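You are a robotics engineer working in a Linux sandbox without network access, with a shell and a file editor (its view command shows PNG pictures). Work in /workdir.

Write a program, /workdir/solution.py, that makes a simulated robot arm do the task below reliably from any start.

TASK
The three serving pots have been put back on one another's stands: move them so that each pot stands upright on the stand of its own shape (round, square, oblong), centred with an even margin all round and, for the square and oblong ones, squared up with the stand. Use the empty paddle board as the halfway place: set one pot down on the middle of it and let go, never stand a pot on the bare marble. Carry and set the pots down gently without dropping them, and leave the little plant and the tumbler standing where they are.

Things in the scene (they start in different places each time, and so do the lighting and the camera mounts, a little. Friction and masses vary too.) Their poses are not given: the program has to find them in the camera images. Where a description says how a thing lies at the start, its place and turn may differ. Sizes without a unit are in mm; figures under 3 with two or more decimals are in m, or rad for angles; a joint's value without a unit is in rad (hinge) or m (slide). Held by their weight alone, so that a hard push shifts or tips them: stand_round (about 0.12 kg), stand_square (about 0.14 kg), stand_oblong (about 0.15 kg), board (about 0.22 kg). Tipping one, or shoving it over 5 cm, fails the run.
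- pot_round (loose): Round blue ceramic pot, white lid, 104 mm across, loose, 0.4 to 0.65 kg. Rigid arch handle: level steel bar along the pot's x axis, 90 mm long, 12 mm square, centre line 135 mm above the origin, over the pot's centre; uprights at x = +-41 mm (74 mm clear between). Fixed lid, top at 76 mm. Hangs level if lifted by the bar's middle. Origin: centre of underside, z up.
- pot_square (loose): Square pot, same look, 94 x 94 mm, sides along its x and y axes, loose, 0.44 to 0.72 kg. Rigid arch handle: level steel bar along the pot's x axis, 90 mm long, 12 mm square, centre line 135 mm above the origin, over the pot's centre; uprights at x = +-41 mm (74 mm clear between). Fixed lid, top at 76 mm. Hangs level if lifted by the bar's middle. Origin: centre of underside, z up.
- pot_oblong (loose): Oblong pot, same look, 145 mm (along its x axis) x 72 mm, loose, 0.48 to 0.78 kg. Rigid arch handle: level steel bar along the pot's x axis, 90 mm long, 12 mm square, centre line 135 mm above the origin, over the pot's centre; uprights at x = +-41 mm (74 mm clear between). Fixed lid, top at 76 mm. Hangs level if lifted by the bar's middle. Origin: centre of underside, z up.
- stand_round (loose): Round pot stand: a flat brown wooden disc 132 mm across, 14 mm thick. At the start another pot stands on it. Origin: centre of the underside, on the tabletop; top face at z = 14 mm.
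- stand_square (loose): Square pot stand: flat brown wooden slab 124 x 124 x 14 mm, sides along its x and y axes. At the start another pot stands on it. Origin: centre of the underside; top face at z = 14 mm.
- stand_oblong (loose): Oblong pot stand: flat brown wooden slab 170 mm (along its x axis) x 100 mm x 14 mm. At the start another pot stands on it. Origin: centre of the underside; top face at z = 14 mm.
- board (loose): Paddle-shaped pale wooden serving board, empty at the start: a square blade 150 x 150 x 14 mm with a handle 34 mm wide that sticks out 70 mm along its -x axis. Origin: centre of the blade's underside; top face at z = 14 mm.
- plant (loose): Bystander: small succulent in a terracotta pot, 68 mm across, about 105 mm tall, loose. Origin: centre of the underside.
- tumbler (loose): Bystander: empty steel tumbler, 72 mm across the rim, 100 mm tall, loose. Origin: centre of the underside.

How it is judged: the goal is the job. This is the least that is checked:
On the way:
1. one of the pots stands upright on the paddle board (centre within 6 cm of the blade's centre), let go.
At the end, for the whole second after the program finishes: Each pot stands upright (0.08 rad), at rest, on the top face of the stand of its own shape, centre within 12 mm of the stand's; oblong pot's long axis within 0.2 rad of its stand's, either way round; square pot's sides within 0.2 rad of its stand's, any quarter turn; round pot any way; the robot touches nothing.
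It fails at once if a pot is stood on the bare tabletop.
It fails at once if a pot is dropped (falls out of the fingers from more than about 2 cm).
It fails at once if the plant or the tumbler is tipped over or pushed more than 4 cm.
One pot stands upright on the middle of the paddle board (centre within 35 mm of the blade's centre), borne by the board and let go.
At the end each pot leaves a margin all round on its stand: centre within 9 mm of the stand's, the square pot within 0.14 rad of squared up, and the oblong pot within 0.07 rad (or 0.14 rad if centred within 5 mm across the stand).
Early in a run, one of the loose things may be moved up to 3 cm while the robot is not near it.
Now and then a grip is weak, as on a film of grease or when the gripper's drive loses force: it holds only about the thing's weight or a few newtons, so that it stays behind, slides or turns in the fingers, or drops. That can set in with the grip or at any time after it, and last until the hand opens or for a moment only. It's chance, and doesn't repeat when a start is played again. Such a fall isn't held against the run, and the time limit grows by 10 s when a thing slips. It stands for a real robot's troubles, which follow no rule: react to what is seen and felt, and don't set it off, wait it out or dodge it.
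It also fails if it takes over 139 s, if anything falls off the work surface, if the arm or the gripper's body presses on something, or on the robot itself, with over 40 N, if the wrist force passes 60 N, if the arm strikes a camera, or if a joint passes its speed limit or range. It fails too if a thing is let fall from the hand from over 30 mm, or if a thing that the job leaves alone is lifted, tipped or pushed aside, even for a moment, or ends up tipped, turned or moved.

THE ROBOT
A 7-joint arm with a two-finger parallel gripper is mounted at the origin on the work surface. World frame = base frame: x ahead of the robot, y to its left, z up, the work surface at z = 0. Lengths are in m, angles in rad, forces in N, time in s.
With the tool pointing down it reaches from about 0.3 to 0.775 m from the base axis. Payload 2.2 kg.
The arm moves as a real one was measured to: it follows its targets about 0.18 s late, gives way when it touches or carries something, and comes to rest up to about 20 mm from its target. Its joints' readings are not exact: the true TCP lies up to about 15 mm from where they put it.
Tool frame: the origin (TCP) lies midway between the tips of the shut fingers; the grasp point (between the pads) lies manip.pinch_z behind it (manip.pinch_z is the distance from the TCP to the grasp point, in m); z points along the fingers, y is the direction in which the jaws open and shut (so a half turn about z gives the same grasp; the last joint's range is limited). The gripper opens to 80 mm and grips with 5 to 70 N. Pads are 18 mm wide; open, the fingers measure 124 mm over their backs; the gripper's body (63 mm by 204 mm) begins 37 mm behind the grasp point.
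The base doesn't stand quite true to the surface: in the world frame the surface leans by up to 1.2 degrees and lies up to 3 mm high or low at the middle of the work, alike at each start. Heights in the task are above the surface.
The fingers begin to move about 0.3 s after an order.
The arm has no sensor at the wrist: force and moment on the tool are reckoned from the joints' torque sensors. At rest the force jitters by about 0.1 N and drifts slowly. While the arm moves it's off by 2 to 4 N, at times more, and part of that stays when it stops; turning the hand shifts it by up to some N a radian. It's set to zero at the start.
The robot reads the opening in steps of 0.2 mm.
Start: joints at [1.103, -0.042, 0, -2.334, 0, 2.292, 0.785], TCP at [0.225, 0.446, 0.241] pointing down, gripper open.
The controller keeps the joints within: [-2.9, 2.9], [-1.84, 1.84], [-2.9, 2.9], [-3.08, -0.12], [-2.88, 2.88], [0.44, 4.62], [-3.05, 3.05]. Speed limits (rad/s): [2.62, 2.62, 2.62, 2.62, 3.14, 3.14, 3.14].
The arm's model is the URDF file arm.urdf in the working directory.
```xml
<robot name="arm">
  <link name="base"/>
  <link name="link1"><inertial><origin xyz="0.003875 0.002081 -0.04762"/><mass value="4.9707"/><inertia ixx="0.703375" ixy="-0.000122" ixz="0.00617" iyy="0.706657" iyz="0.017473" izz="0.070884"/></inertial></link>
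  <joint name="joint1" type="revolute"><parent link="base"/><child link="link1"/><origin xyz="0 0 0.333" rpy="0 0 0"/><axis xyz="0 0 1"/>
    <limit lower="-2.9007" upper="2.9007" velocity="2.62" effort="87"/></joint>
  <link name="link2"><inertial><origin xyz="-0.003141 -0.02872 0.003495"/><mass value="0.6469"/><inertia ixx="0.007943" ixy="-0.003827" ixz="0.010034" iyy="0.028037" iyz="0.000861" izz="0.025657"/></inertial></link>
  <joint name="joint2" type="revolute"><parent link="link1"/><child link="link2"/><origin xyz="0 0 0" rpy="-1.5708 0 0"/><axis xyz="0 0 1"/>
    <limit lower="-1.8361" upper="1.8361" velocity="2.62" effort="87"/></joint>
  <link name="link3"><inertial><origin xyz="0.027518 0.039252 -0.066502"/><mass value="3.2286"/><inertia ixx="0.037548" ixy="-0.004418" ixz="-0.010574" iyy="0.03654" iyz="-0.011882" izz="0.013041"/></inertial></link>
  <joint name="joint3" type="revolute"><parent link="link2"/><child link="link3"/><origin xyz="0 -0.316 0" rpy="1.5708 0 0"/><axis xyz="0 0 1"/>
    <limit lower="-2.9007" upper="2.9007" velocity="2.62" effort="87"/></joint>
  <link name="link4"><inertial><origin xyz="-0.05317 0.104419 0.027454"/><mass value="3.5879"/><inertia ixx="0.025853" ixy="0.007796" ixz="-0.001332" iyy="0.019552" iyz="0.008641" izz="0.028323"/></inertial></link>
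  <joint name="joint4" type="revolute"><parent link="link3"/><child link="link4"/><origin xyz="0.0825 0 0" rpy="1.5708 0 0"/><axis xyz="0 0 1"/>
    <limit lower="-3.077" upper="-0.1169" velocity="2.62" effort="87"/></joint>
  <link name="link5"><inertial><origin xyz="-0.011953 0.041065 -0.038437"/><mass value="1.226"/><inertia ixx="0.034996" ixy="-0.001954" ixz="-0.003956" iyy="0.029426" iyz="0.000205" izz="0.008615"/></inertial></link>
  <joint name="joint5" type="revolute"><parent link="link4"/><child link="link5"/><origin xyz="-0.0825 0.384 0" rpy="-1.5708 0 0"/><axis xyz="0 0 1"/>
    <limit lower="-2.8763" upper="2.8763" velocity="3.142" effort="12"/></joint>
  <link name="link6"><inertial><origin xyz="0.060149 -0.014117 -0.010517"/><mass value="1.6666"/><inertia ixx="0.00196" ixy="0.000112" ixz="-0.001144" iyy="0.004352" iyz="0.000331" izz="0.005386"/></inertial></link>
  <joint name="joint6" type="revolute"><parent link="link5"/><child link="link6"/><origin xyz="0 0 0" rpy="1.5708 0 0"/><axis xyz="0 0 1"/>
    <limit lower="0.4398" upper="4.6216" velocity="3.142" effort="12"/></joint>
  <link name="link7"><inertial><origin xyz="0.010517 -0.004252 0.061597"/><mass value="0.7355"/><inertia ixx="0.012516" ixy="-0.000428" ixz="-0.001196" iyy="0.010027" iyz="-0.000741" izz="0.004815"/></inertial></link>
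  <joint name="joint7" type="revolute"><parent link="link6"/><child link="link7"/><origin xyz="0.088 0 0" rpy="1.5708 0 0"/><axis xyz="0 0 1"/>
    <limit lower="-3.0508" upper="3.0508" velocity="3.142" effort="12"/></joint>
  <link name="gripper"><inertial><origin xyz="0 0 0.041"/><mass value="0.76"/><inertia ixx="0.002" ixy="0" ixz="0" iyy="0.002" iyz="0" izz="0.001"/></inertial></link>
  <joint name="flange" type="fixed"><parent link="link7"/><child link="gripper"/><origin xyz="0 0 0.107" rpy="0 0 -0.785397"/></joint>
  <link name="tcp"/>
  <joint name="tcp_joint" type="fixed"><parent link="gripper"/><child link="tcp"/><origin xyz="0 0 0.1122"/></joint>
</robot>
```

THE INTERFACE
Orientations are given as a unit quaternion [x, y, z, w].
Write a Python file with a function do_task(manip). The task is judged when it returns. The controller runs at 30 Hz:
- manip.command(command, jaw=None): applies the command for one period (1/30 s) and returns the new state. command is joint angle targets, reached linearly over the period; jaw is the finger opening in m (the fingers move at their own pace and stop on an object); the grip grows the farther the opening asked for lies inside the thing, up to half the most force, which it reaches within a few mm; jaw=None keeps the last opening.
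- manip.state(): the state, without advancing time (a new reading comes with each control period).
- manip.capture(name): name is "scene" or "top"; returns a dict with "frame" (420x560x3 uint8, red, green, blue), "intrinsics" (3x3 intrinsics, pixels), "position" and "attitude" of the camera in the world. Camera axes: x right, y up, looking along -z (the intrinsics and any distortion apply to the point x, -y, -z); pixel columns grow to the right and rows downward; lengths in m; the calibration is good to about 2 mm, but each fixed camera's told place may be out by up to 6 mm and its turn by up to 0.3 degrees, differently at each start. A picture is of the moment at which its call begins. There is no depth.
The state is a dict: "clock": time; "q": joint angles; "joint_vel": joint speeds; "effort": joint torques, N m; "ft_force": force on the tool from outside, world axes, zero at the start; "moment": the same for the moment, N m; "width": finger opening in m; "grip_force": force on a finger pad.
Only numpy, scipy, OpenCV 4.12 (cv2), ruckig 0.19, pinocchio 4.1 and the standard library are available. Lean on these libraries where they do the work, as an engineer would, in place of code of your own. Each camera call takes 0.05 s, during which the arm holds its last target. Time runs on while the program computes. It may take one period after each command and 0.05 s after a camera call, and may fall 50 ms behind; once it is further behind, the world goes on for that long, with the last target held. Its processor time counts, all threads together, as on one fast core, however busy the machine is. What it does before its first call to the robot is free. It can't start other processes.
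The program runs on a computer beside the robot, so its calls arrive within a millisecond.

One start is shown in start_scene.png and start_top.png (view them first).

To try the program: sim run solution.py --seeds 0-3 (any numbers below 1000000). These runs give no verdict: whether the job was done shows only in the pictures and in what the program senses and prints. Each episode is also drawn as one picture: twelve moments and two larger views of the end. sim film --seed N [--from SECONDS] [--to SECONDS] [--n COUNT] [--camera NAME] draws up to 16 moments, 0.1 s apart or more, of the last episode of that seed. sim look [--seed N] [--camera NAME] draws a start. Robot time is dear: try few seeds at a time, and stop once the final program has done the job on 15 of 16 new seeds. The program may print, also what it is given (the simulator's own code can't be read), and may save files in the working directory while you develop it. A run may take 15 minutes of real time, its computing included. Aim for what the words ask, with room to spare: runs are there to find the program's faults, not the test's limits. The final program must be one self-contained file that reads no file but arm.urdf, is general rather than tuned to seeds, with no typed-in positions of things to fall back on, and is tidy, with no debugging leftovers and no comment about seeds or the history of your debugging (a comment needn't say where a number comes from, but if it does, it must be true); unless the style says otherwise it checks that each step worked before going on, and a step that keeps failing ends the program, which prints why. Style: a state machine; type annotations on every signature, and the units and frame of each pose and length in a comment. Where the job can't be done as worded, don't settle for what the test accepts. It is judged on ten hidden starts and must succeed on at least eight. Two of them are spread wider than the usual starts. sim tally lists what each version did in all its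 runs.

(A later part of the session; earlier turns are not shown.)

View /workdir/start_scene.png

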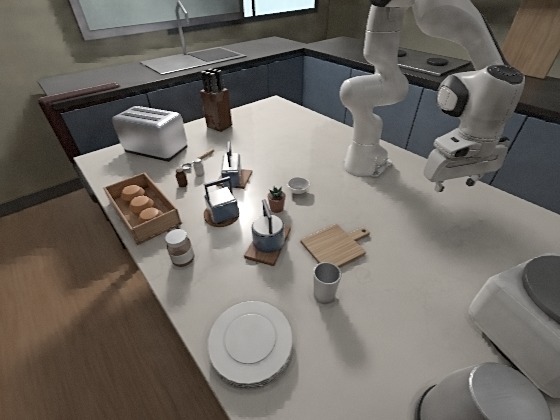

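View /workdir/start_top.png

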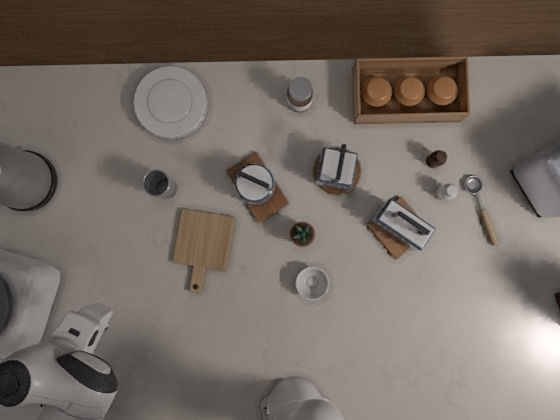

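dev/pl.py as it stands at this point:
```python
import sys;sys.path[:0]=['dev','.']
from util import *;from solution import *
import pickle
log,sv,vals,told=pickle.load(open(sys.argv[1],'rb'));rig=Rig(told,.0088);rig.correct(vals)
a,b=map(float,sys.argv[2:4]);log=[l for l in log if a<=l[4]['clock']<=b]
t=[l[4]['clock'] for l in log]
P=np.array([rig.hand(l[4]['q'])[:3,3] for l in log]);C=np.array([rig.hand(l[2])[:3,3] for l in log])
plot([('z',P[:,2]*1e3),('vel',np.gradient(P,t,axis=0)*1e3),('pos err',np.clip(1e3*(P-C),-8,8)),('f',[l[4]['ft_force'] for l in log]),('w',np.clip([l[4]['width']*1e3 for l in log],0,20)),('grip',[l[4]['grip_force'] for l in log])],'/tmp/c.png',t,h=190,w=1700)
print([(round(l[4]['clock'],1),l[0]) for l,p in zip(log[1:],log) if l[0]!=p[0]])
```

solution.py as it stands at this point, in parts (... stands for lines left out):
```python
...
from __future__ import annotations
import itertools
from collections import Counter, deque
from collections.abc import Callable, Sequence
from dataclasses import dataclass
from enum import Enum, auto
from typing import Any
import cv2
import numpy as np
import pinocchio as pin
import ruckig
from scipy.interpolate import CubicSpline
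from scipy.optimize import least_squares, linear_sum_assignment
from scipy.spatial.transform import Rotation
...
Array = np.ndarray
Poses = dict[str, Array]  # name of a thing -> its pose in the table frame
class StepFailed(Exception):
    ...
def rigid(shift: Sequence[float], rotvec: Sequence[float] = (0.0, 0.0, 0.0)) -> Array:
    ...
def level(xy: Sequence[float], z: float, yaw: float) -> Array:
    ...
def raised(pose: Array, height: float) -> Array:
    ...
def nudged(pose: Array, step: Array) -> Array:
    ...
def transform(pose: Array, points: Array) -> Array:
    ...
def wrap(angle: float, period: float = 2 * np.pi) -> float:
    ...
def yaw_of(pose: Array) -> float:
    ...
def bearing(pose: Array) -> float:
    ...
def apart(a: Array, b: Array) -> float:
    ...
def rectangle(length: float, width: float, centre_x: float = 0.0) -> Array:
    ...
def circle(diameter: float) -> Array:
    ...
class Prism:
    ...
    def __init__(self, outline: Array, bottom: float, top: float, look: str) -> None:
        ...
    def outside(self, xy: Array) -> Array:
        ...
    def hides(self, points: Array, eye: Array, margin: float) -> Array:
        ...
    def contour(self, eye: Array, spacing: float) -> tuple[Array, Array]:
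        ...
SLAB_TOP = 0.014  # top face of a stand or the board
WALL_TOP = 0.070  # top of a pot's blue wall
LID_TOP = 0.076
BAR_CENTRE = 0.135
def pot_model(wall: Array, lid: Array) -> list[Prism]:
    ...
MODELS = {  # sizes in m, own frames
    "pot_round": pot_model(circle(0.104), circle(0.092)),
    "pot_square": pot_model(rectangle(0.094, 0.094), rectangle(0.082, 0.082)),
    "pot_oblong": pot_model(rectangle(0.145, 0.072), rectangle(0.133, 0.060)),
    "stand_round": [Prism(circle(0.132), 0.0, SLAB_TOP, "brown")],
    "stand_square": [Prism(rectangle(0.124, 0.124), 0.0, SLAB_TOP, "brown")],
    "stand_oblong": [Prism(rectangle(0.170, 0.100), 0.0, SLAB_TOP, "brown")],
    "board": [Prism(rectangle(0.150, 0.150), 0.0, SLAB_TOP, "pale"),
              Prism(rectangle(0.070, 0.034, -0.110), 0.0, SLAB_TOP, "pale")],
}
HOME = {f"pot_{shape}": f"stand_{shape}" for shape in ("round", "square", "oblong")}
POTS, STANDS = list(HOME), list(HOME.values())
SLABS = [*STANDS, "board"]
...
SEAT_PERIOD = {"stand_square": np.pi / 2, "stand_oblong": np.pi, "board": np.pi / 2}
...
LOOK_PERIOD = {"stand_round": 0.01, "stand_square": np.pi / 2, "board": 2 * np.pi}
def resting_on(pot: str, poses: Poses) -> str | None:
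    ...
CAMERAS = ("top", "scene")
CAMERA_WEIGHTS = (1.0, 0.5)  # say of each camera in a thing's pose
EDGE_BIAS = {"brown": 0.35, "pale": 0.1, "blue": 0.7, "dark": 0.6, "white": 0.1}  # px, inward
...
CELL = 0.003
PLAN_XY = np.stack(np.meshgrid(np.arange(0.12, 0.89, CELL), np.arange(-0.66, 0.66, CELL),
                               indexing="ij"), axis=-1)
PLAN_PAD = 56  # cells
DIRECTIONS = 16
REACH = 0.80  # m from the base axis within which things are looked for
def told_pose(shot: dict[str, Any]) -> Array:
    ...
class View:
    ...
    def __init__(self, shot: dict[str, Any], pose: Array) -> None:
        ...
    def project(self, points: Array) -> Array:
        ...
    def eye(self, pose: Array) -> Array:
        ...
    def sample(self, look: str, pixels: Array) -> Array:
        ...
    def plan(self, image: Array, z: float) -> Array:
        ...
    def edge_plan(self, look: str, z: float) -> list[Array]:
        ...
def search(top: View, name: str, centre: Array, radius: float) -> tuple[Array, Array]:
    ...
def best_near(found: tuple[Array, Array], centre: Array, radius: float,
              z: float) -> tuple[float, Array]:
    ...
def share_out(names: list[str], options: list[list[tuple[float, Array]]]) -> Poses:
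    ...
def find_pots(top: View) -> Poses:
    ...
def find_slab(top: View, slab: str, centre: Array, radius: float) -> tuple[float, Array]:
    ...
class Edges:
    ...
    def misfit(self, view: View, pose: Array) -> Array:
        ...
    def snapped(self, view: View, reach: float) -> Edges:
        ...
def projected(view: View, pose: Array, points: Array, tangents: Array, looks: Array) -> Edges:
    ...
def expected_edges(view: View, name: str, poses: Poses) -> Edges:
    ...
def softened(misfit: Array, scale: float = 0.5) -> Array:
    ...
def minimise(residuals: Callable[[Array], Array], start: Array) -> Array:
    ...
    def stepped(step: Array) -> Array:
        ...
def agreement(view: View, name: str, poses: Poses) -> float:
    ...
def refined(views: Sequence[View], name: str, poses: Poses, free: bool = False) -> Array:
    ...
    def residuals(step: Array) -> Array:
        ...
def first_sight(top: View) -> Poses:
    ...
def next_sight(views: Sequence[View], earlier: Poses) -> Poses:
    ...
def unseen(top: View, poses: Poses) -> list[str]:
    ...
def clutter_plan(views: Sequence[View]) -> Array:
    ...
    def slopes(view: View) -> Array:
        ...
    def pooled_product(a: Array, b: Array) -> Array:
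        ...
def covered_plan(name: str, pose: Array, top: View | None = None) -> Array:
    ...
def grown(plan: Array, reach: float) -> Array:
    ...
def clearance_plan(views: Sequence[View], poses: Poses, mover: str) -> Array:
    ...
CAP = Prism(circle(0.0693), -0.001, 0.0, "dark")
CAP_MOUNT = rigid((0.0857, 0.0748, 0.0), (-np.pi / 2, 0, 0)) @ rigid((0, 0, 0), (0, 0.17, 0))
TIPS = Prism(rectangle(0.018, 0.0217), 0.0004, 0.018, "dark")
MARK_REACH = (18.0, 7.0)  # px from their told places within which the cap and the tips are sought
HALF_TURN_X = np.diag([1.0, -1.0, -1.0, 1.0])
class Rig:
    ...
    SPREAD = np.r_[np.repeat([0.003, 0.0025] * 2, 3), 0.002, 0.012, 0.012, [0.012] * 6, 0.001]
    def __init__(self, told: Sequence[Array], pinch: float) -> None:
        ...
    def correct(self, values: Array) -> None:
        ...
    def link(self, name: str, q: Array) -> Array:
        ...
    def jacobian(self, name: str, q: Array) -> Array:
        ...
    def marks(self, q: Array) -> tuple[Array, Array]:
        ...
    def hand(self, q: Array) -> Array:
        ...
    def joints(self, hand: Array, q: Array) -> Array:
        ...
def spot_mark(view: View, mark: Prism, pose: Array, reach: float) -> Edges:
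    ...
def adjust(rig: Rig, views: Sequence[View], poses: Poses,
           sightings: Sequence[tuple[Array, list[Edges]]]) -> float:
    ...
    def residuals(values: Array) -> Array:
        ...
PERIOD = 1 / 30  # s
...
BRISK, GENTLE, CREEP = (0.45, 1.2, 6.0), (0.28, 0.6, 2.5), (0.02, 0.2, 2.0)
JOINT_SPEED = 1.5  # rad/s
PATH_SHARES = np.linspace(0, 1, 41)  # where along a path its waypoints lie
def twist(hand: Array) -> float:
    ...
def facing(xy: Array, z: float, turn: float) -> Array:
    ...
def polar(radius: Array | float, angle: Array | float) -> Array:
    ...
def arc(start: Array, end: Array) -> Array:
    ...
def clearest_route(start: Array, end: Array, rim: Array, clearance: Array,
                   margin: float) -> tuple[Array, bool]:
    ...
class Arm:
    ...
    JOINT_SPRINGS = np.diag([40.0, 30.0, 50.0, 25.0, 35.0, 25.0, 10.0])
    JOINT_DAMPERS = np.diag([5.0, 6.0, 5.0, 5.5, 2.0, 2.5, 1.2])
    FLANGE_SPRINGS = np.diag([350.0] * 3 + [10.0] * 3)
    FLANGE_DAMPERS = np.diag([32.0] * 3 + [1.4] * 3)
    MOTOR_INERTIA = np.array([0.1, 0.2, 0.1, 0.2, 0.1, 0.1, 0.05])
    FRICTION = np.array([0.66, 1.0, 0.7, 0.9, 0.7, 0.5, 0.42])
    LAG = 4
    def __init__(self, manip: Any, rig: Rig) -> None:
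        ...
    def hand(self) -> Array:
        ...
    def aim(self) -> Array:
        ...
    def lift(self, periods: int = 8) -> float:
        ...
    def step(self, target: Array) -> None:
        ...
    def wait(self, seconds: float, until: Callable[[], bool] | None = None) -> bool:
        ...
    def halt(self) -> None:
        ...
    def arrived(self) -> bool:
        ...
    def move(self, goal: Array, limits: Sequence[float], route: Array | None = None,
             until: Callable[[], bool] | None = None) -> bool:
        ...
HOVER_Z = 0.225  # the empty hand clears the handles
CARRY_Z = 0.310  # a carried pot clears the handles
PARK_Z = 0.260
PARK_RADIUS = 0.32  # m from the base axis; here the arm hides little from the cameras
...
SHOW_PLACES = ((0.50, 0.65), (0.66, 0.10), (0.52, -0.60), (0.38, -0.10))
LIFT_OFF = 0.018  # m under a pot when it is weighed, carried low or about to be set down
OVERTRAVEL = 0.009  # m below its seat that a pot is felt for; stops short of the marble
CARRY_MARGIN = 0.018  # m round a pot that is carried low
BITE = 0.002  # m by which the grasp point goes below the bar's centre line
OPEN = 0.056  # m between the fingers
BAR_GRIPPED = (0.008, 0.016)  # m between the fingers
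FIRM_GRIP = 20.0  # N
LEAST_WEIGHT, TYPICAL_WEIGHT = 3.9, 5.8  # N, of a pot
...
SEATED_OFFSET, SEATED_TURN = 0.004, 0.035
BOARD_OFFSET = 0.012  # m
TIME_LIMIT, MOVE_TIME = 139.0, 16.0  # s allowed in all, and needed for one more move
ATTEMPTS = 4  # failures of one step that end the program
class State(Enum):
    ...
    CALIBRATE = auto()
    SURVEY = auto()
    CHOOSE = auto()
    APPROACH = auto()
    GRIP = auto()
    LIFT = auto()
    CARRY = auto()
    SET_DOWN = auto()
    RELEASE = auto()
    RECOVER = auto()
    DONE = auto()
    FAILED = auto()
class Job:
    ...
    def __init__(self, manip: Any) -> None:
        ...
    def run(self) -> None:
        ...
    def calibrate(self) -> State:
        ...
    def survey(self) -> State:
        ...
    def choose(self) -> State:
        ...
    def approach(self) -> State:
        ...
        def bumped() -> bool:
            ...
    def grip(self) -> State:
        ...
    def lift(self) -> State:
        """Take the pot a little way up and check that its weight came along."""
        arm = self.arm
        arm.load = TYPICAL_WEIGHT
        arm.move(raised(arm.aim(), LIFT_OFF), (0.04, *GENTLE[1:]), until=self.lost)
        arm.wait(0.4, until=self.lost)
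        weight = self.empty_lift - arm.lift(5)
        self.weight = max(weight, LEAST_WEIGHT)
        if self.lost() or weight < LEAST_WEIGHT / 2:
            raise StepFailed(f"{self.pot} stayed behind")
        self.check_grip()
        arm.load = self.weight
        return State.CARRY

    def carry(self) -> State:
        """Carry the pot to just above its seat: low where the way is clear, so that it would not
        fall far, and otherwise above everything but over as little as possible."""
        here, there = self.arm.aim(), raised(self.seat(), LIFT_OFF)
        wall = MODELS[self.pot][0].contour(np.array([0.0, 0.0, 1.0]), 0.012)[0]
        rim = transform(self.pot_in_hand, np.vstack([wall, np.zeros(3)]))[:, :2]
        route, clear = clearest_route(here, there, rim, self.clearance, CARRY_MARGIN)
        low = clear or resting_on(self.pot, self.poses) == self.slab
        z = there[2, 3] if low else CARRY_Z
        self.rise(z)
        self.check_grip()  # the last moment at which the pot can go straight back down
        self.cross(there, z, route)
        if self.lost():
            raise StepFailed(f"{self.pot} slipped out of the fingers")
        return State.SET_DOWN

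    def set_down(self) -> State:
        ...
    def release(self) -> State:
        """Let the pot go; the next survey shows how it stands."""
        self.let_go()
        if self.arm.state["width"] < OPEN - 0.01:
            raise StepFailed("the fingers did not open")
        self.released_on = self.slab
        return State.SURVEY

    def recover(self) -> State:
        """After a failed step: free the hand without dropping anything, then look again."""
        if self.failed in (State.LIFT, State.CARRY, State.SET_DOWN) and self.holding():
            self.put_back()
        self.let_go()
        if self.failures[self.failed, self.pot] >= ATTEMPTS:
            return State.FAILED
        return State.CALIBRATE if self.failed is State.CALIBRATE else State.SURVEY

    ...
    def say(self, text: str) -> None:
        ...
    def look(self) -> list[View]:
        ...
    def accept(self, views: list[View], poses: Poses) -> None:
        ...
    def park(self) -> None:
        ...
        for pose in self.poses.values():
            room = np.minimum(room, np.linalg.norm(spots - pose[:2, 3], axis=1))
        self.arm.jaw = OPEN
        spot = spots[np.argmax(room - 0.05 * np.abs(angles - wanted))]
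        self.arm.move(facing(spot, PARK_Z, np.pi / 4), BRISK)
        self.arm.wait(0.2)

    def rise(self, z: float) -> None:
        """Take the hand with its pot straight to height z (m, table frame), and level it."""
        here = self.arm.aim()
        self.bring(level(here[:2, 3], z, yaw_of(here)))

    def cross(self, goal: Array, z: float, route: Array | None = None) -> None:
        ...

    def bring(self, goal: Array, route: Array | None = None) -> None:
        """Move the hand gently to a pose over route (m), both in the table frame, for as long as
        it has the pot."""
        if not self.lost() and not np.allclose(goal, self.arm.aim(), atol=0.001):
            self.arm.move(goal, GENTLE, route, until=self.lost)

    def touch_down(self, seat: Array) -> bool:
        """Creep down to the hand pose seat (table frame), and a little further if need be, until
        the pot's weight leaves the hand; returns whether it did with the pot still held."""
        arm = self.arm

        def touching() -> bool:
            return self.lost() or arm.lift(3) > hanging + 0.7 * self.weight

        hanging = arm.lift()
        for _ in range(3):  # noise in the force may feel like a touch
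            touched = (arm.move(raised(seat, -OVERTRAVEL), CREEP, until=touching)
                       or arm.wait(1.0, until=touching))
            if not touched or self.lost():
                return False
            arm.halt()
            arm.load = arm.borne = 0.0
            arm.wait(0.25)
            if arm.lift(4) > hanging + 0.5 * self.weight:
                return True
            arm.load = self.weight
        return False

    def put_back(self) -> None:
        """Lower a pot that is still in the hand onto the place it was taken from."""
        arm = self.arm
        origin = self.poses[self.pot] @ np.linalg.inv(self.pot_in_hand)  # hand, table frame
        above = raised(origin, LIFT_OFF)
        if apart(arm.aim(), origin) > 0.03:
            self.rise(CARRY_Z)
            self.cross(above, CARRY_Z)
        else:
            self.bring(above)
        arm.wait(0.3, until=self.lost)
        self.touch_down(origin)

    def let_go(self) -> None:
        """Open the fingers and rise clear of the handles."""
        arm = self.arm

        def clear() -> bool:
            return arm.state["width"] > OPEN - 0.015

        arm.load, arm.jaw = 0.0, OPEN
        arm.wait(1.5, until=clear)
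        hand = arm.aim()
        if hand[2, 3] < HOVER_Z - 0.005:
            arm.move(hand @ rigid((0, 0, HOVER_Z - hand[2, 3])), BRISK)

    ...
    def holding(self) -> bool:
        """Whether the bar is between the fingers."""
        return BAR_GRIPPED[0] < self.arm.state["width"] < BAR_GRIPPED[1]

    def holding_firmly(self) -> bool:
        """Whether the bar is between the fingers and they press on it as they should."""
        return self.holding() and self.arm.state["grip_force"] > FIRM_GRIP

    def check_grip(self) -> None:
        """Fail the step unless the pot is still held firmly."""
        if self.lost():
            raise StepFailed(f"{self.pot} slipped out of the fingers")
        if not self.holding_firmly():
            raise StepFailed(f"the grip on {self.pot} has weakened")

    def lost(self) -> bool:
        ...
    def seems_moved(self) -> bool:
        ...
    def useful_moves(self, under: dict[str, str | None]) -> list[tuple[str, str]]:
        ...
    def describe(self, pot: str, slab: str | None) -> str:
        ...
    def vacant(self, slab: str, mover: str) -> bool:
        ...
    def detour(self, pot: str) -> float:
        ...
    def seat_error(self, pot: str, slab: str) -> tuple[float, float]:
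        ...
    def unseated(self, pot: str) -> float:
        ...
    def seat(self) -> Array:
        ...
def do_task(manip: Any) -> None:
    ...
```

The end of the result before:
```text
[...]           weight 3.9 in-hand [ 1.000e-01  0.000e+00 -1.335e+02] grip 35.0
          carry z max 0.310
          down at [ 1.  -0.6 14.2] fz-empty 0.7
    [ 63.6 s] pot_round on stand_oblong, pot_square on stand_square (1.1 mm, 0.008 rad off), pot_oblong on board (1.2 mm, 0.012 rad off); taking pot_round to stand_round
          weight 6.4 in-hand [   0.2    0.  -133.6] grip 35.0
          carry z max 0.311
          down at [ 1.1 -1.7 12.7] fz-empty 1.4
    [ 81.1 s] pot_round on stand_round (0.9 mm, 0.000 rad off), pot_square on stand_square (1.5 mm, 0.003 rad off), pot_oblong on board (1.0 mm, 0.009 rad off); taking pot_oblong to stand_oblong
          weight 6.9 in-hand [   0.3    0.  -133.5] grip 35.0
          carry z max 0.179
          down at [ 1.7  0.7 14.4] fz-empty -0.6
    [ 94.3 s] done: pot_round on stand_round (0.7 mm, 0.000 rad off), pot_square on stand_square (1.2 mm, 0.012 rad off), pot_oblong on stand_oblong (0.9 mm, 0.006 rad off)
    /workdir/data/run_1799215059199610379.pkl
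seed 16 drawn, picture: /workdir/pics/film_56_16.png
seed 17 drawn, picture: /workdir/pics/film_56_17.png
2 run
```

```bash
cd /workdir; python3 dev/pl.py data/run_1799215059199610379.pkl 43 48; sim run solution.py --seeds 100-107
```

View /tmp/c.png

```text
[(44.2, 'grip'), (45.1, 'lift'), (45.7, 'recover'), (47.2, 'survey')]
seed 100: ran (67.87 s, 3.37 s of it while the program computed)
  peaks (forces smoothed over 0.04 s; joint_speed as a share of its limit): {'wrist_N': 6.81, 'joint_speed': 0.57}
  printed:
    [ 10.8 s] pot_round on stand_oblong, pot_square on stand_round, pot_oblong on stand_square; taking pot_square to board
    [ 22.9 s] pot_round on stand_oblong, pot_square on board (1.4 mm, 0.014 rad off), pot_oblong on stand_square; taking pot_round to stand_round
    [ 38.9 s] pot_round on stand_round (0.7 mm, 0.000 rad off), pot_square on board (1.3 mm, 0.001 rad off), pot_oblong on stand_square; taking pot_oblong to stand_oblong
    [ 54.1 s] pot_round on stand_round (1.1 mm, 0.000 rad off), pot_square on board (1.1 mm, 0.011 rad off), pot_oblong on stand_oblong (0.9 mm, 0.002 rad off); taking pot_square to stand_square
    [ 66.6 s] done: pot_round on stand_round (1.0 mm, 0.000 rad off), pot_square on stand_square (1.1 mm, 0.002 rad off), pot_oblong on stand_oblong (0.8 mm, 0.001 rad off)
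seed 101: ran (85.45 s, 4.18 s of it while the program computed)
  peaks (forces smoothed over 0.04 s; joint_speed as a share of its limit): {'wrist_N': 8.94, 'joint_speed': 0.58}
  printed:
    [ 10.8 s] pot_round on stand_oblong, pot_square on stand_round, pot_oblong on stand_square; taking pot_round to board
    [ 22.8 s] pot_round on board (2.4 mm, 0.000 rad off), pot_square on stand_round, pot_oblong on stand_square; taking pot_oblong to stand_oblong
    [ 27.8 s] LIFT failed: pot_oblong stayed behind
    [ 31.5 s] pot_round on board (2.4 mm, 0.000 rad off), pot_square on stand_round, pot_oblong on stand_square; taking pot_oblong to stand_oblong
    [ 36.1 s] LIFT failed: pot_oblong stayed behind
    [ 39.8 s] pot_round on board (2.2 mm, 0.000 rad off), pot_square on stand_round, pot_oblong on stand_square; taking pot_oblong to stand_oblong
    [ 54.6 s] pot_round on board (2.2 mm, 0.000 rad off), pot_square on stand_round, pot_oblong on stand_oblong (0.9 mm, 0.009 rad off); taking pot_square to stand_square
    [ 67.2 s] pot_round on board (1.9 mm, 0.000 rad off), pot_square on stand_square (1.7 mm, 0.011 rad off), pot_oblong on stand_oblong (0.8 mm, 0.003 rad off); taking pot_round to stand_round
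    [ 84.2 s] done: pot_round on stand_round (3.0 mm, 0.000 rad off), pot_square on stand_square (2.1 mm, 0.016 rad off), pot_oblong on stand_oblong (0.7 mm, 0.015 rad off)
seed 102: ran (81.53 s, 4.16 s of it while the program computed)
  peaks (forces smoothed over 0.04 s; joint_speed as a share of its limit): {'wrist_N': 9.6, 'joint_speed': 0.5}
  printed:
    [ 10.8 s] pot_round on stand_oblong, pot_square on stand_round, pot_oblong on stand_square; taking pot_oblong to board
    [ 15.2 s] LIFT failed: pot_oblong stayed behind
    [ 18.7 s] pot_round on stand_oblong, pot_square on stand_round, pot_oblong on stand_square; taking pot_oblong to board
    [ 30.2 s] pot_round on stand_oblong, pot_square on stand_round, pot_oblong on board (0.6 mm, 0.010 rad off); taking pot_square to stand_square
    [ 43.0 s] pot_round on stand_oblong, pot_square on stand_square (1.5 mm, 0.007 rad off), pot_oblong on board (0.6 mm, 0.008 rad off); taking pot_round to stand_round
    [ 55.7 s] pot_round on stand_round (0.6 mm, 0.000 rad off), pot_square on stand_square (1.6 mm, 0.007 rad off), pot_oblong on board (0.4 mm, 0.005 rad off); taking pot_oblong to stand_oblong
    [ 60.5 s] LIFT failed: pot_oblong stayed behind
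    [ 63.8 s] pot_round on stand_round (0.4 mm, 0.000 rad off), pot_square on stand_square (1.7 mm, 0.007 rad off), pot_oblong on board (2.1 mm, 0.013 rad off); taking pot_oblong to stand_oblong
    [ 80.2 s] done: pot_round on stand_round (0.2 mm, 0.000 rad off), pot_square on stand_square (1.7 mm, 0.010 rad off), pot_oblong on stand_oblong (0.6 mm, 0.008 rad off)
seed 103: ran (74.73 s, 3.94 s of it while the program computed)
  peaks (forces smoothed over 0.04 s; joint_speed as a share of its limit): {'wrist_N': 8.44, 'joint_speed': 0.57}
  printed:
    [ 10.9 s] pot_round on stand_oblong, pot_square on stand_round, pot_oblong on stand_square; taking pot_round to board
    [ 25.3 s] pot_round on board (2.2 mm, 0.000 rad off), pot_square on stand_round, pot_oblong on stand_square; taking pot_oblong to stand_oblong
    [ 37.9 s] pot_round on board (2.5 mm, 0.000 rad off), pot_square on stand_round, pot_oblong on stand_oblong (2.6 mm, 0.015 rad off); taking pot_square to stand_square
    [ 50.2 s] pot_round on board (2.3 mm, 0.000 rad off), pot_square on stand_square (2.2 mm, 0.007 rad off), pot_oblong on stand_oblong (3.0 mm, 0.016 rad off); taking pot_round to stand_round
    [ 54.8 s] LIFT failed: pot_round stayed behind
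    [ 58.2 s] pot_round on board (4.2 mm, 0.000 rad off), pot_square on stand_square (2.4 mm, 0.008 rad off), pot_oblong on stand_oblong (2.9 mm, 0.019 rad off); taking pot_round to stand_round
    [ 73.4 s] done: pot_round on stand_round (0.9 mm, 0.000 rad off), pot_square on stand_square (2.0 mm, 0.002 rad off), pot_oblong on stand_oblong (2.8 mm, 0.019 rad off)
seed 104: ran (65.46 s, 3.16 s of it while the program computed)
  peaks (forces smoothed over 0.04 s; joint_speed as a share of its limit): {'wrist_N': 6.85, 'joint_speed': 0.58}
  printed:
    [ 10.7 s] pot_round on stand_oblong, pot_square on stand_round, pot_oblong on stand_square; taking pot_square to board
    [ 23.2 s] pot_round on stand_oblong, pot_square on board (1.0 mm, 0.001 rad off), pot_oblong on stand_square; taking pot_round to stand_round
    [ 35.3 s] pot_round on stand_round (0.9 mm, 0.000 rad off), pot_square on board (1.2 mm, 0.003 rad off), pot_oblong on stand_square; taking pot_oblong to stand_oblong
    [ 48.4 s] pot_round on stand_round (1.3 mm, 0.000 rad off), pot_square on board (1.4 mm, 0.005 rad off), pot_oblong on stand_oblong (2.2 mm, 0.011 rad off); taking pot_square to stand_square
    [ 64.2 s] done: pot_round on stand_round (1.3 mm, 0.000 rad off), pot_square on stand_square (1.8 mm, 0.009 rad off), pot_oblong on stand_oblong (2.4 mm, 0.009 rad off)
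seed 105: ran (67.08 s, 3.22 s of it while the program computed)
  peaks (forces smoothed over 0.04 s; joint_speed as a share of its limit): {'wrist_N': 7.15, 'joint_speed': 0.56}
  printed:
    [ 10.7 s] pot_round on stand_oblong, pot_square on stand_round, pot_oblong on stand_square; taking pot_oblong to board
    [ 23.1 s] pot_round on stand_oblong, pot_square on stand_round, pot_oblong on board (1.1 mm, 0.012 rad off); taking pot_square to stand_square
    [ 40.9 s] pot_round on stand_oblong, pot_square on stand_square (1.7 mm, 0.001 rad off), pot_oblong on board (0.9 mm, 0.009 rad off); taking pot_round to stand_round
    [ 53.2 s] pot_round on stand_round (0.7 mm, 0.000 rad off), pot_square on stand_square (1.9 mm, 0.003 rad off), pot_oblong on board (1.4 mm, 0.010 rad off); taking pot_oblong to stand_oblong
    [ 65.8 s] done: pot_round on stand_round (0.7 mm, 0.000 rad off), pot_square on stand_square (1.9 mm, 0.003 rad off), pot_oblong on stand_oblong (1.3 mm, 0.004 rad off)
seed 106: ran (67.35 s, 3.25 s of it while the program computed)
  peaks (forces smoothed over 0.04 s; joint_speed as a share of its limit): {'wrist_N': 6.78, 'joint_speed': 0.57}
  printed:
    [ 10.8 s] pot_round on stand_oblong, pot_square on stand_round, pot_oblong on stand_square; taking pot_square to board
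    [ 25.1 s] pot_round on stand_oblong, pot_square on board (1.8 mm, 0.013 rad off), pot_oblong on stand_square; taking pot_round to stand_round
    [ 38.0 s] pot_round on stand_round (0.4 mm, 0.000 rad off), pot_square on board (1.6 mm, 0.012 rad off), pot_oblong on stand_square; taking pot_oblong to stand_oblong
    [ 50.3 s] pot_round on stand_round (0.4 mm, 0.000 rad off), pot_square on board (1.8 mm, 0.009 rad off), pot_oblong on stand_oblong (2.3 mm, 0.007 rad off); taking pot_square to stand_square
    [ 66.0 s] done: pot_round on stand_round (0.5 mm, 0.000 rad off), pot_square on stand_square (1.2 mm, 0.007 rad off), pot_oblong on stand_oblong (2.8 mm, 0.013 rad off)
seed 107: ran (67.46 s, 3.26 s of it while the program computed)
  peaks (forces smoothed over 0.04 s; joint_speed as a share of its limit): {'wrist_N': 5.99, 'joint_speed': 0.57}
  printed:
    [ 10.9 s] pot_round on stand_oblong, pot_square on stand_round, pot_oblong on stand_square; taking pot_round to board
    [ 24.8 s] pot_round on board (0.6 mm, 0.000 rad off), pot_square on stand_round, pot_oblong on stand_square; taking pot_oblong to stand_oblong
    [ 37.5 s] pot_round on board (0.4 mm, 0.000 rad off), pot_square on stand_round, pot_oblong on stand_oblong (0.1 mm, 0.002 rad off); taking pot_square to stand_square
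    [ 54.2 s] pot_round on board (0.8 mm, 0.000 rad off), pot_square on stand_square (0.6 mm, 0.000 rad off), pot_oblong on stand_oblong (0.2 mm, 0.000 rad off); taking pot_round to stand_round
    [ 66.2 s] done: pot_round on stand_round (2.0 mm, 0.000 rad off), pot_square on stand_square (1.0 mm, 0.011 rad off), pot_oblong on stand_oblong (0.2 mm, 0.002 rad off)
seed 100 drawn, picture: /workdir/pics/film_64_100.png
seed 101 drawn, picture: /workdir/pics/film_64_101.png
seed 102 drawn, picture: /workdir/pics/film_64_102.png
seed 103 drawn, picture: /workdir/pics/film_64_103.png
seed 104 drawn, picture: /workdir/pics/film_64_104.png
seed 105 drawn, picture: /workdir/pics/film_64_105.png
seed 106 drawn, picture: /workdir/pics/film_64_106.png
seed 107 drawn, picture: /workdir/pics/film_64_107.png
8 run
```

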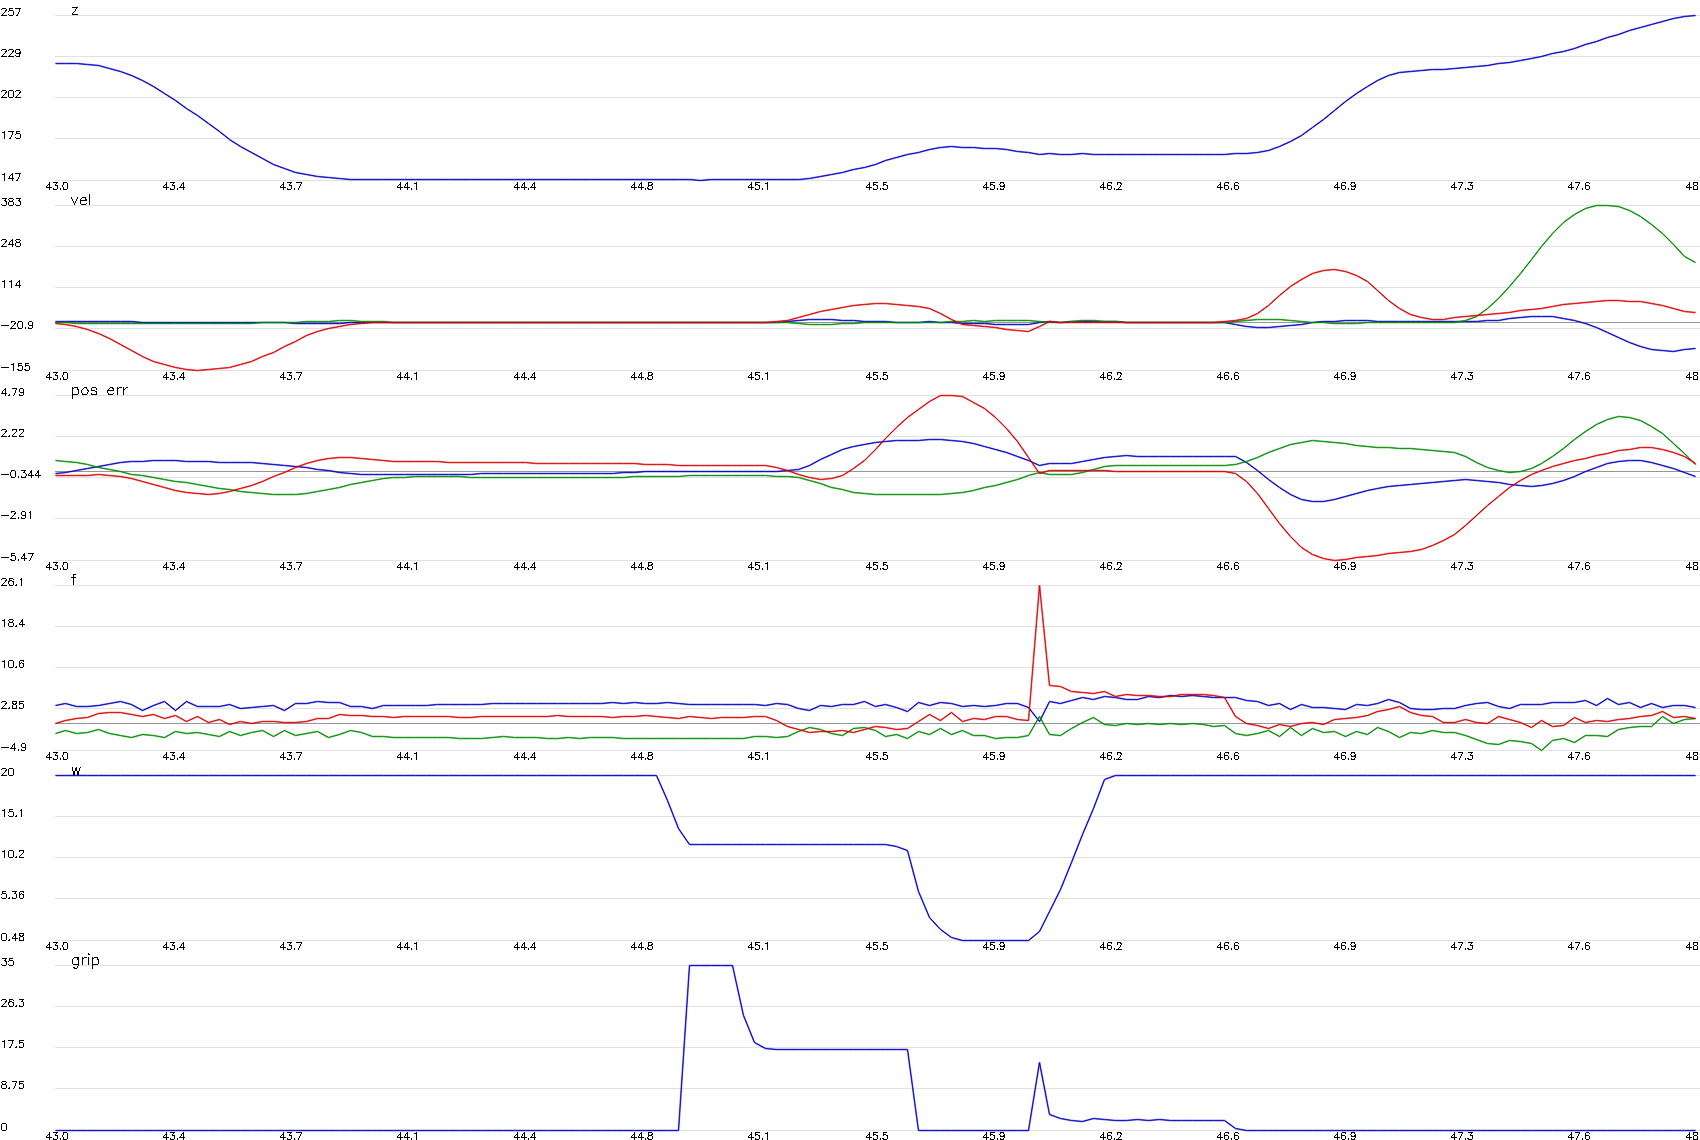

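```bash
cd /workdir; python3 - <<'E'
s=open('solution.py').read()
def rep(a,b):
    global s
    assert s.count(a)==1,(s.count(a),a); s=s.replace(a,b)
def between(a,b,new):
    global s
    i=s.index(a);j=s.index(b,i);s=s[:i]+new+s[j:]
between("        arm.load = TYPICAL_WEIGHT\n","        return State.CARRY",'''        arm.load = self.weight = TYPICAL_WEIGHT
        if not arm.move(raised(arm.aim(), LIFT_OFF), (0.04, *GENTLE[1:]), until=self.slipping):
            arm.wait(0.4, until=self.slipping)
        self.check_grip()
        weight = self.empty_lift - arm.lift(5)
        if weight < LEAST_WEIGHT / 2:
            raise StepFailed(f"{self.pot} stayed behind")
        arm.load = self.weight = max(weight, LEAST_WEIGHT)
''')
rep('''        self.rise(z)
        self.check_grip()  # the last moment at which the pot can go straight back down
''','''        self.rise(z, until=self.slipping)  # so far the pot can still go straight back down
        self.check_grip()
''')
between("    def rise(self","    def touch_down(",'''    def rise(self, z: float, until: Callable[[], bool]) -> None:
        """Take the hand with its pot straight to height z (m, table frame) and level it, unless
        the condition holds."""
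        here = self.arm.aim()
        self.bring(level(here[:2, 3], z, yaw_of(here)), until)

    def cross(self, goal: Array, z: float, route: Array | None = None) -> None:
        """Take the hand across at height z (m) over route (m) and then down to the pose goal, all
        in the table frame, for as long as it has the pot."""
        self.bring(level(goal[:2, 3], z, yaw_of(goal)), self.lost, route)
        self.bring(goal, self.lost)

    def bring(self, goal: Array, until: Callable[[], bool], route: Array | None = None) -> None:
        """Move the hand gently to a pose over route (m), both in the table frame, unless the
        condition holds."""
        if not until() and not np.allclose(goal, self.arm.aim(), atol=0.001):
            self.arm.move(goal, GENTLE, route, until)

''')
rep('''            self.rise(CARRY_Z)
            self.cross(above, CARRY_Z)
        else:
            self.bring(above)
''','''            self.rise(CARRY_Z, until=self.lost)
            self.cross(above, CARRY_Z)
        elif arm.aim()[2, 3] > above[2, 3]:
            self.bring(above, until=self.lost)
''')
rep('''        arm.wait(1.5, until=clear)
''','''        if not self.lost():  # fingers shut on nothing are just above the bar and must leave it
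            arm.wait(1.5, until=clear)
''')
rep('''        if not self.holding_firmly():
            raise StepFailed(f"the grip on {self.pot} has weakened")
''','''        if self.slipping():
            raise StepFailed(f"the grip on {self.pot} has weakened")
''')
rep('''    def check_grip(self)''','''    def slipping(self) -> bool:
        """Whether a grip that was firm no longer is."""
        return not self.holding_firmly()

    def check_grip(self)''')
rep('''        self.let_go()
        if self.arm.state["width"] < OPEN - 0.01:
            raise StepFailed("the fingers did not open")
''','''        self.let_go()
''')
rep('''        if not self.lost():  # fingers shut on nothing are just above the bar and must leave it
            arm.wait(1.5, until=clear)
''','''        # Fingers that have shut on nothing are just above the bar, and leave it at once.
        if not self.lost() and not arm.wait(1.5, until=clear):
            raise StepFailed("the fingers did not open")
''')
open('solution.py','w').write(s)
E
awk 'length>100' solution.py; cat solution.py dev/shim.py dev/inject2.py > dev/weaktest.py; sed -i 's/j=0.0116/j=0.0119 if d["k"]>1 else 0.0116/' dev/weaktest.py; sim run dev/weaktest.py --seeds 18-19
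```

```text
seed 18: ran (96.67 s, 4.35 s of it while the program computed)
  peaks (forces smoothed over 0.04 s; joint_speed as a share of its limit): {'wrist_N': 7.26, 'joint_speed': 0.58}
  printed:
    [ 10.7 s] pot_round on stand_oblong, pot_square on stand_round, pot_oblong on stand_square; taking pot_round to board
       WEAK from 13.9
           grip 0.0 23.8 -0.4
    [ 15.2 s] GRIP failed: no firm grip on pot_round: 12.0 mm, 13.0 N
    [ 18.9 s] pot_round on stand_oblong, pot_square on stand_round, pot_oblong on stand_square; taking pot_round to board
       WEAK from 22.9
          weight 5.8 in-hand [   0.5    0.  -133.3] grip 10.4
    [ 23.3 s] LIFT failed: the grip on pot_round has weakened
           recover 3.2 12.0 -5.9
           recover 3.3 12.0 -1.3
    [ 28.6 s] pot_round on stand_oblong, pot_square on stand_round, pot_oblong on stand_square; taking pot_round to board
          weight 6.7 in-hand [   0.4    0.  -133.2] grip 35.0
          carry z max 0.167
          down at [ 1.4 -0.  14.8] fz-empty 1.4
    [ 40.7 s] pot_round on board (0.6 mm, 0.000 rad off), pot_square on stand_round, pot_oblong on stand_square; taking pot_oblong to stand_oblong
          weight 6.4 in-hand [   0.7    0.  -133.5] grip 35.0
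       WEAK from 46.0
           carry 10.4 12.0 -7.2
          carry z max 0.226
    [ 46.4 s] CARRY failed: the grip on pot_oblong has weakened
           recover 3.2 12.0 -5.7
           recover 3.2 12.0 -6.1
           recover 3.2 12.0 -4.9
           recover 4.7 12.0 1.5
    [ 52.8 s] pot_round on board (0.7 mm, 0.000 rad off), pot_square on stand_round, pot_oblong on stand_square; taking pot_oblong to stand_oblong
          weight 6.8 in-hand [   0.8    0.  -133.5] grip 35.0
          carry z max 0.311
          down at [ 1.1 -0.2 12.5] fz-empty 3.2
    [ 68.2 s] pot_round on board (0.3 mm, 0.000 rad off), pot_square on stand_round, pot_oblong on stand_oblong (2.7 mm, 0.005 rad off); taking pot_square to stand_square
          weight 6.7 in-hand [  -0.     0.  -133.5] grip 35.0
          carry z max 0.312
          down at [ 1.1 -1.1 13.3] fz-empty 2.6
    [ 83.8 s] pot_round on board (0.5 mm, 0.000 rad off), pot_square on stand_square (2.8 mm, 0.014 rad off), pot_oblong on stand_oblong (2.6 mm, 0.006 rad off); taking pot_round to stand_round
          weight 5.2 in-hand [   0.2    0.  -133.3] grip 35.0
          carry z max 0.167
          down at [ 1.4  1.  21.5] fz-empty -1.3
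    [ 95.3 s] done: pot_round on stand_round (1.7 mm, 0.000 rad off), pot_square on stand_square (2.7 mm, 0.002 rad off), pot_oblong on stand_oblong (2.6 mm, 0.003 rad off)
    /workdir/data/run_1799215255904621943.pkl
seed 19: ran (93.52 s, 4.61 s of it while the program computed)
  peaks (forces smoothed over 0.04 s; joint_speed as a share of its limit): {'wrist_N': 7.54, 'joint_speed': 0.53}
  printed:
    [ 10.8 s] pot_round on stand_oblong, pot_square on stand_round, pot_oblong on stand_square; taking pot_square to board
       WEAK from 13.8
           grip 0.0 23.8 -0.6
    [ 15.1 s] GRIP failed: no firm grip on pot_square: 12.0 mm, 13.2 N
    [ 18.6 s] pot_round on stand_oblong, pot_square on stand_round, pot_oblong on stand_square; taking pot_square to board
       WEAK from 22.5
          weight 5.8 in-hand [   0.5    0.  -133.6] grip 11.4
    [ 22.9 s] LIFT failed: the grip on pot_square has weakened
           recover 0.8 12.0 -1.1
    [ 27.1 s] pot_round on stand_oblong, pot_square on stand_round, pot_oblong on stand_square; taking pot_square to board
          weight 6.7 in-hand [   0.5    0.  -133.6] grip 35.0
          carry z max 0.166
          down at [ 1.9  0.1 13.6] fz-empty 0.6
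    [ 39.3 s] pot_round on stand_oblong, pot_square on board (1.1 mm, 0.005 rad off), pot_oblong on stand_square; taking pot_round to stand_round
          weight 5.7 in-hand [-1.000e-01  0.000e+00 -1.335e+02] grip 35.0
       WEAK from 44.3
           carry 10.4 12.0 -7.3
          carry z max 0.225
    [ 44.8 s] CARRY failed: the grip on pot_round has weakened
           recover 3.2 12.0 -7.1
           recover 3.2 12.0 -6.2
           recover 3.2 12.0 -6.1
           recover 3.4 12.0 -0.1
    [ 50.9 s] pot_round on stand_oblong, pot_square on board (1.2 mm, 0.000 rad off), pot_oblong on stand_square; taking pot_round to stand_round
          weight 6.3 in-hand [-1.000e-01  0.000e+00 -1.336e+02] grip 35.0
          carry z max 0.311
          down at [ 1.8  0.8 15.3] fz-empty 3.2
    [ 65.7 s] pot_round on stand_round (2.4 mm, 0.000 rad off), pot_square on board (1.1 mm, 0.004 rad off), pot_oblong on stand_square; taking pot_oblong to stand_oblong
          weight 5.6 in-hand [   0.3    0.  -133.2] grip 35.0
          carry z max 0.166
          down at [-1.7  1.  13.2] fz-empty 3.4
    [ 78.7 s] pot_round on stand_round (2.1 mm, 0.000 rad off), pot_square on board (1.2 mm, 0.002 rad off), pot_oblong on stand_oblong (0.8 mm, 0.000 rad off); taking pot_square to stand_square
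          weight 7.7 in-hand [  -0.2    0.  -133.4] grip 35.0
          carry z max 0.169
          down at [ 1.5 -0.8 13.4] fz-empty 1.6
    [ 92.2 s] done: pot_round on stand_round (1.8 mm, 0.000 rad off), pot_square on stand_square (1.8 mm, 0.013 rad off), pot_oblong on stand_oblong (1.1 mm, 0.003 rad off)
    /workdir/data/run_1799215255706000011.pkl
seed 18 drawn, picture: /workdir/pics/film_66_18.png
seed 19 drawn, picture: /workdir/pics/film_66_19.png
2 run
```

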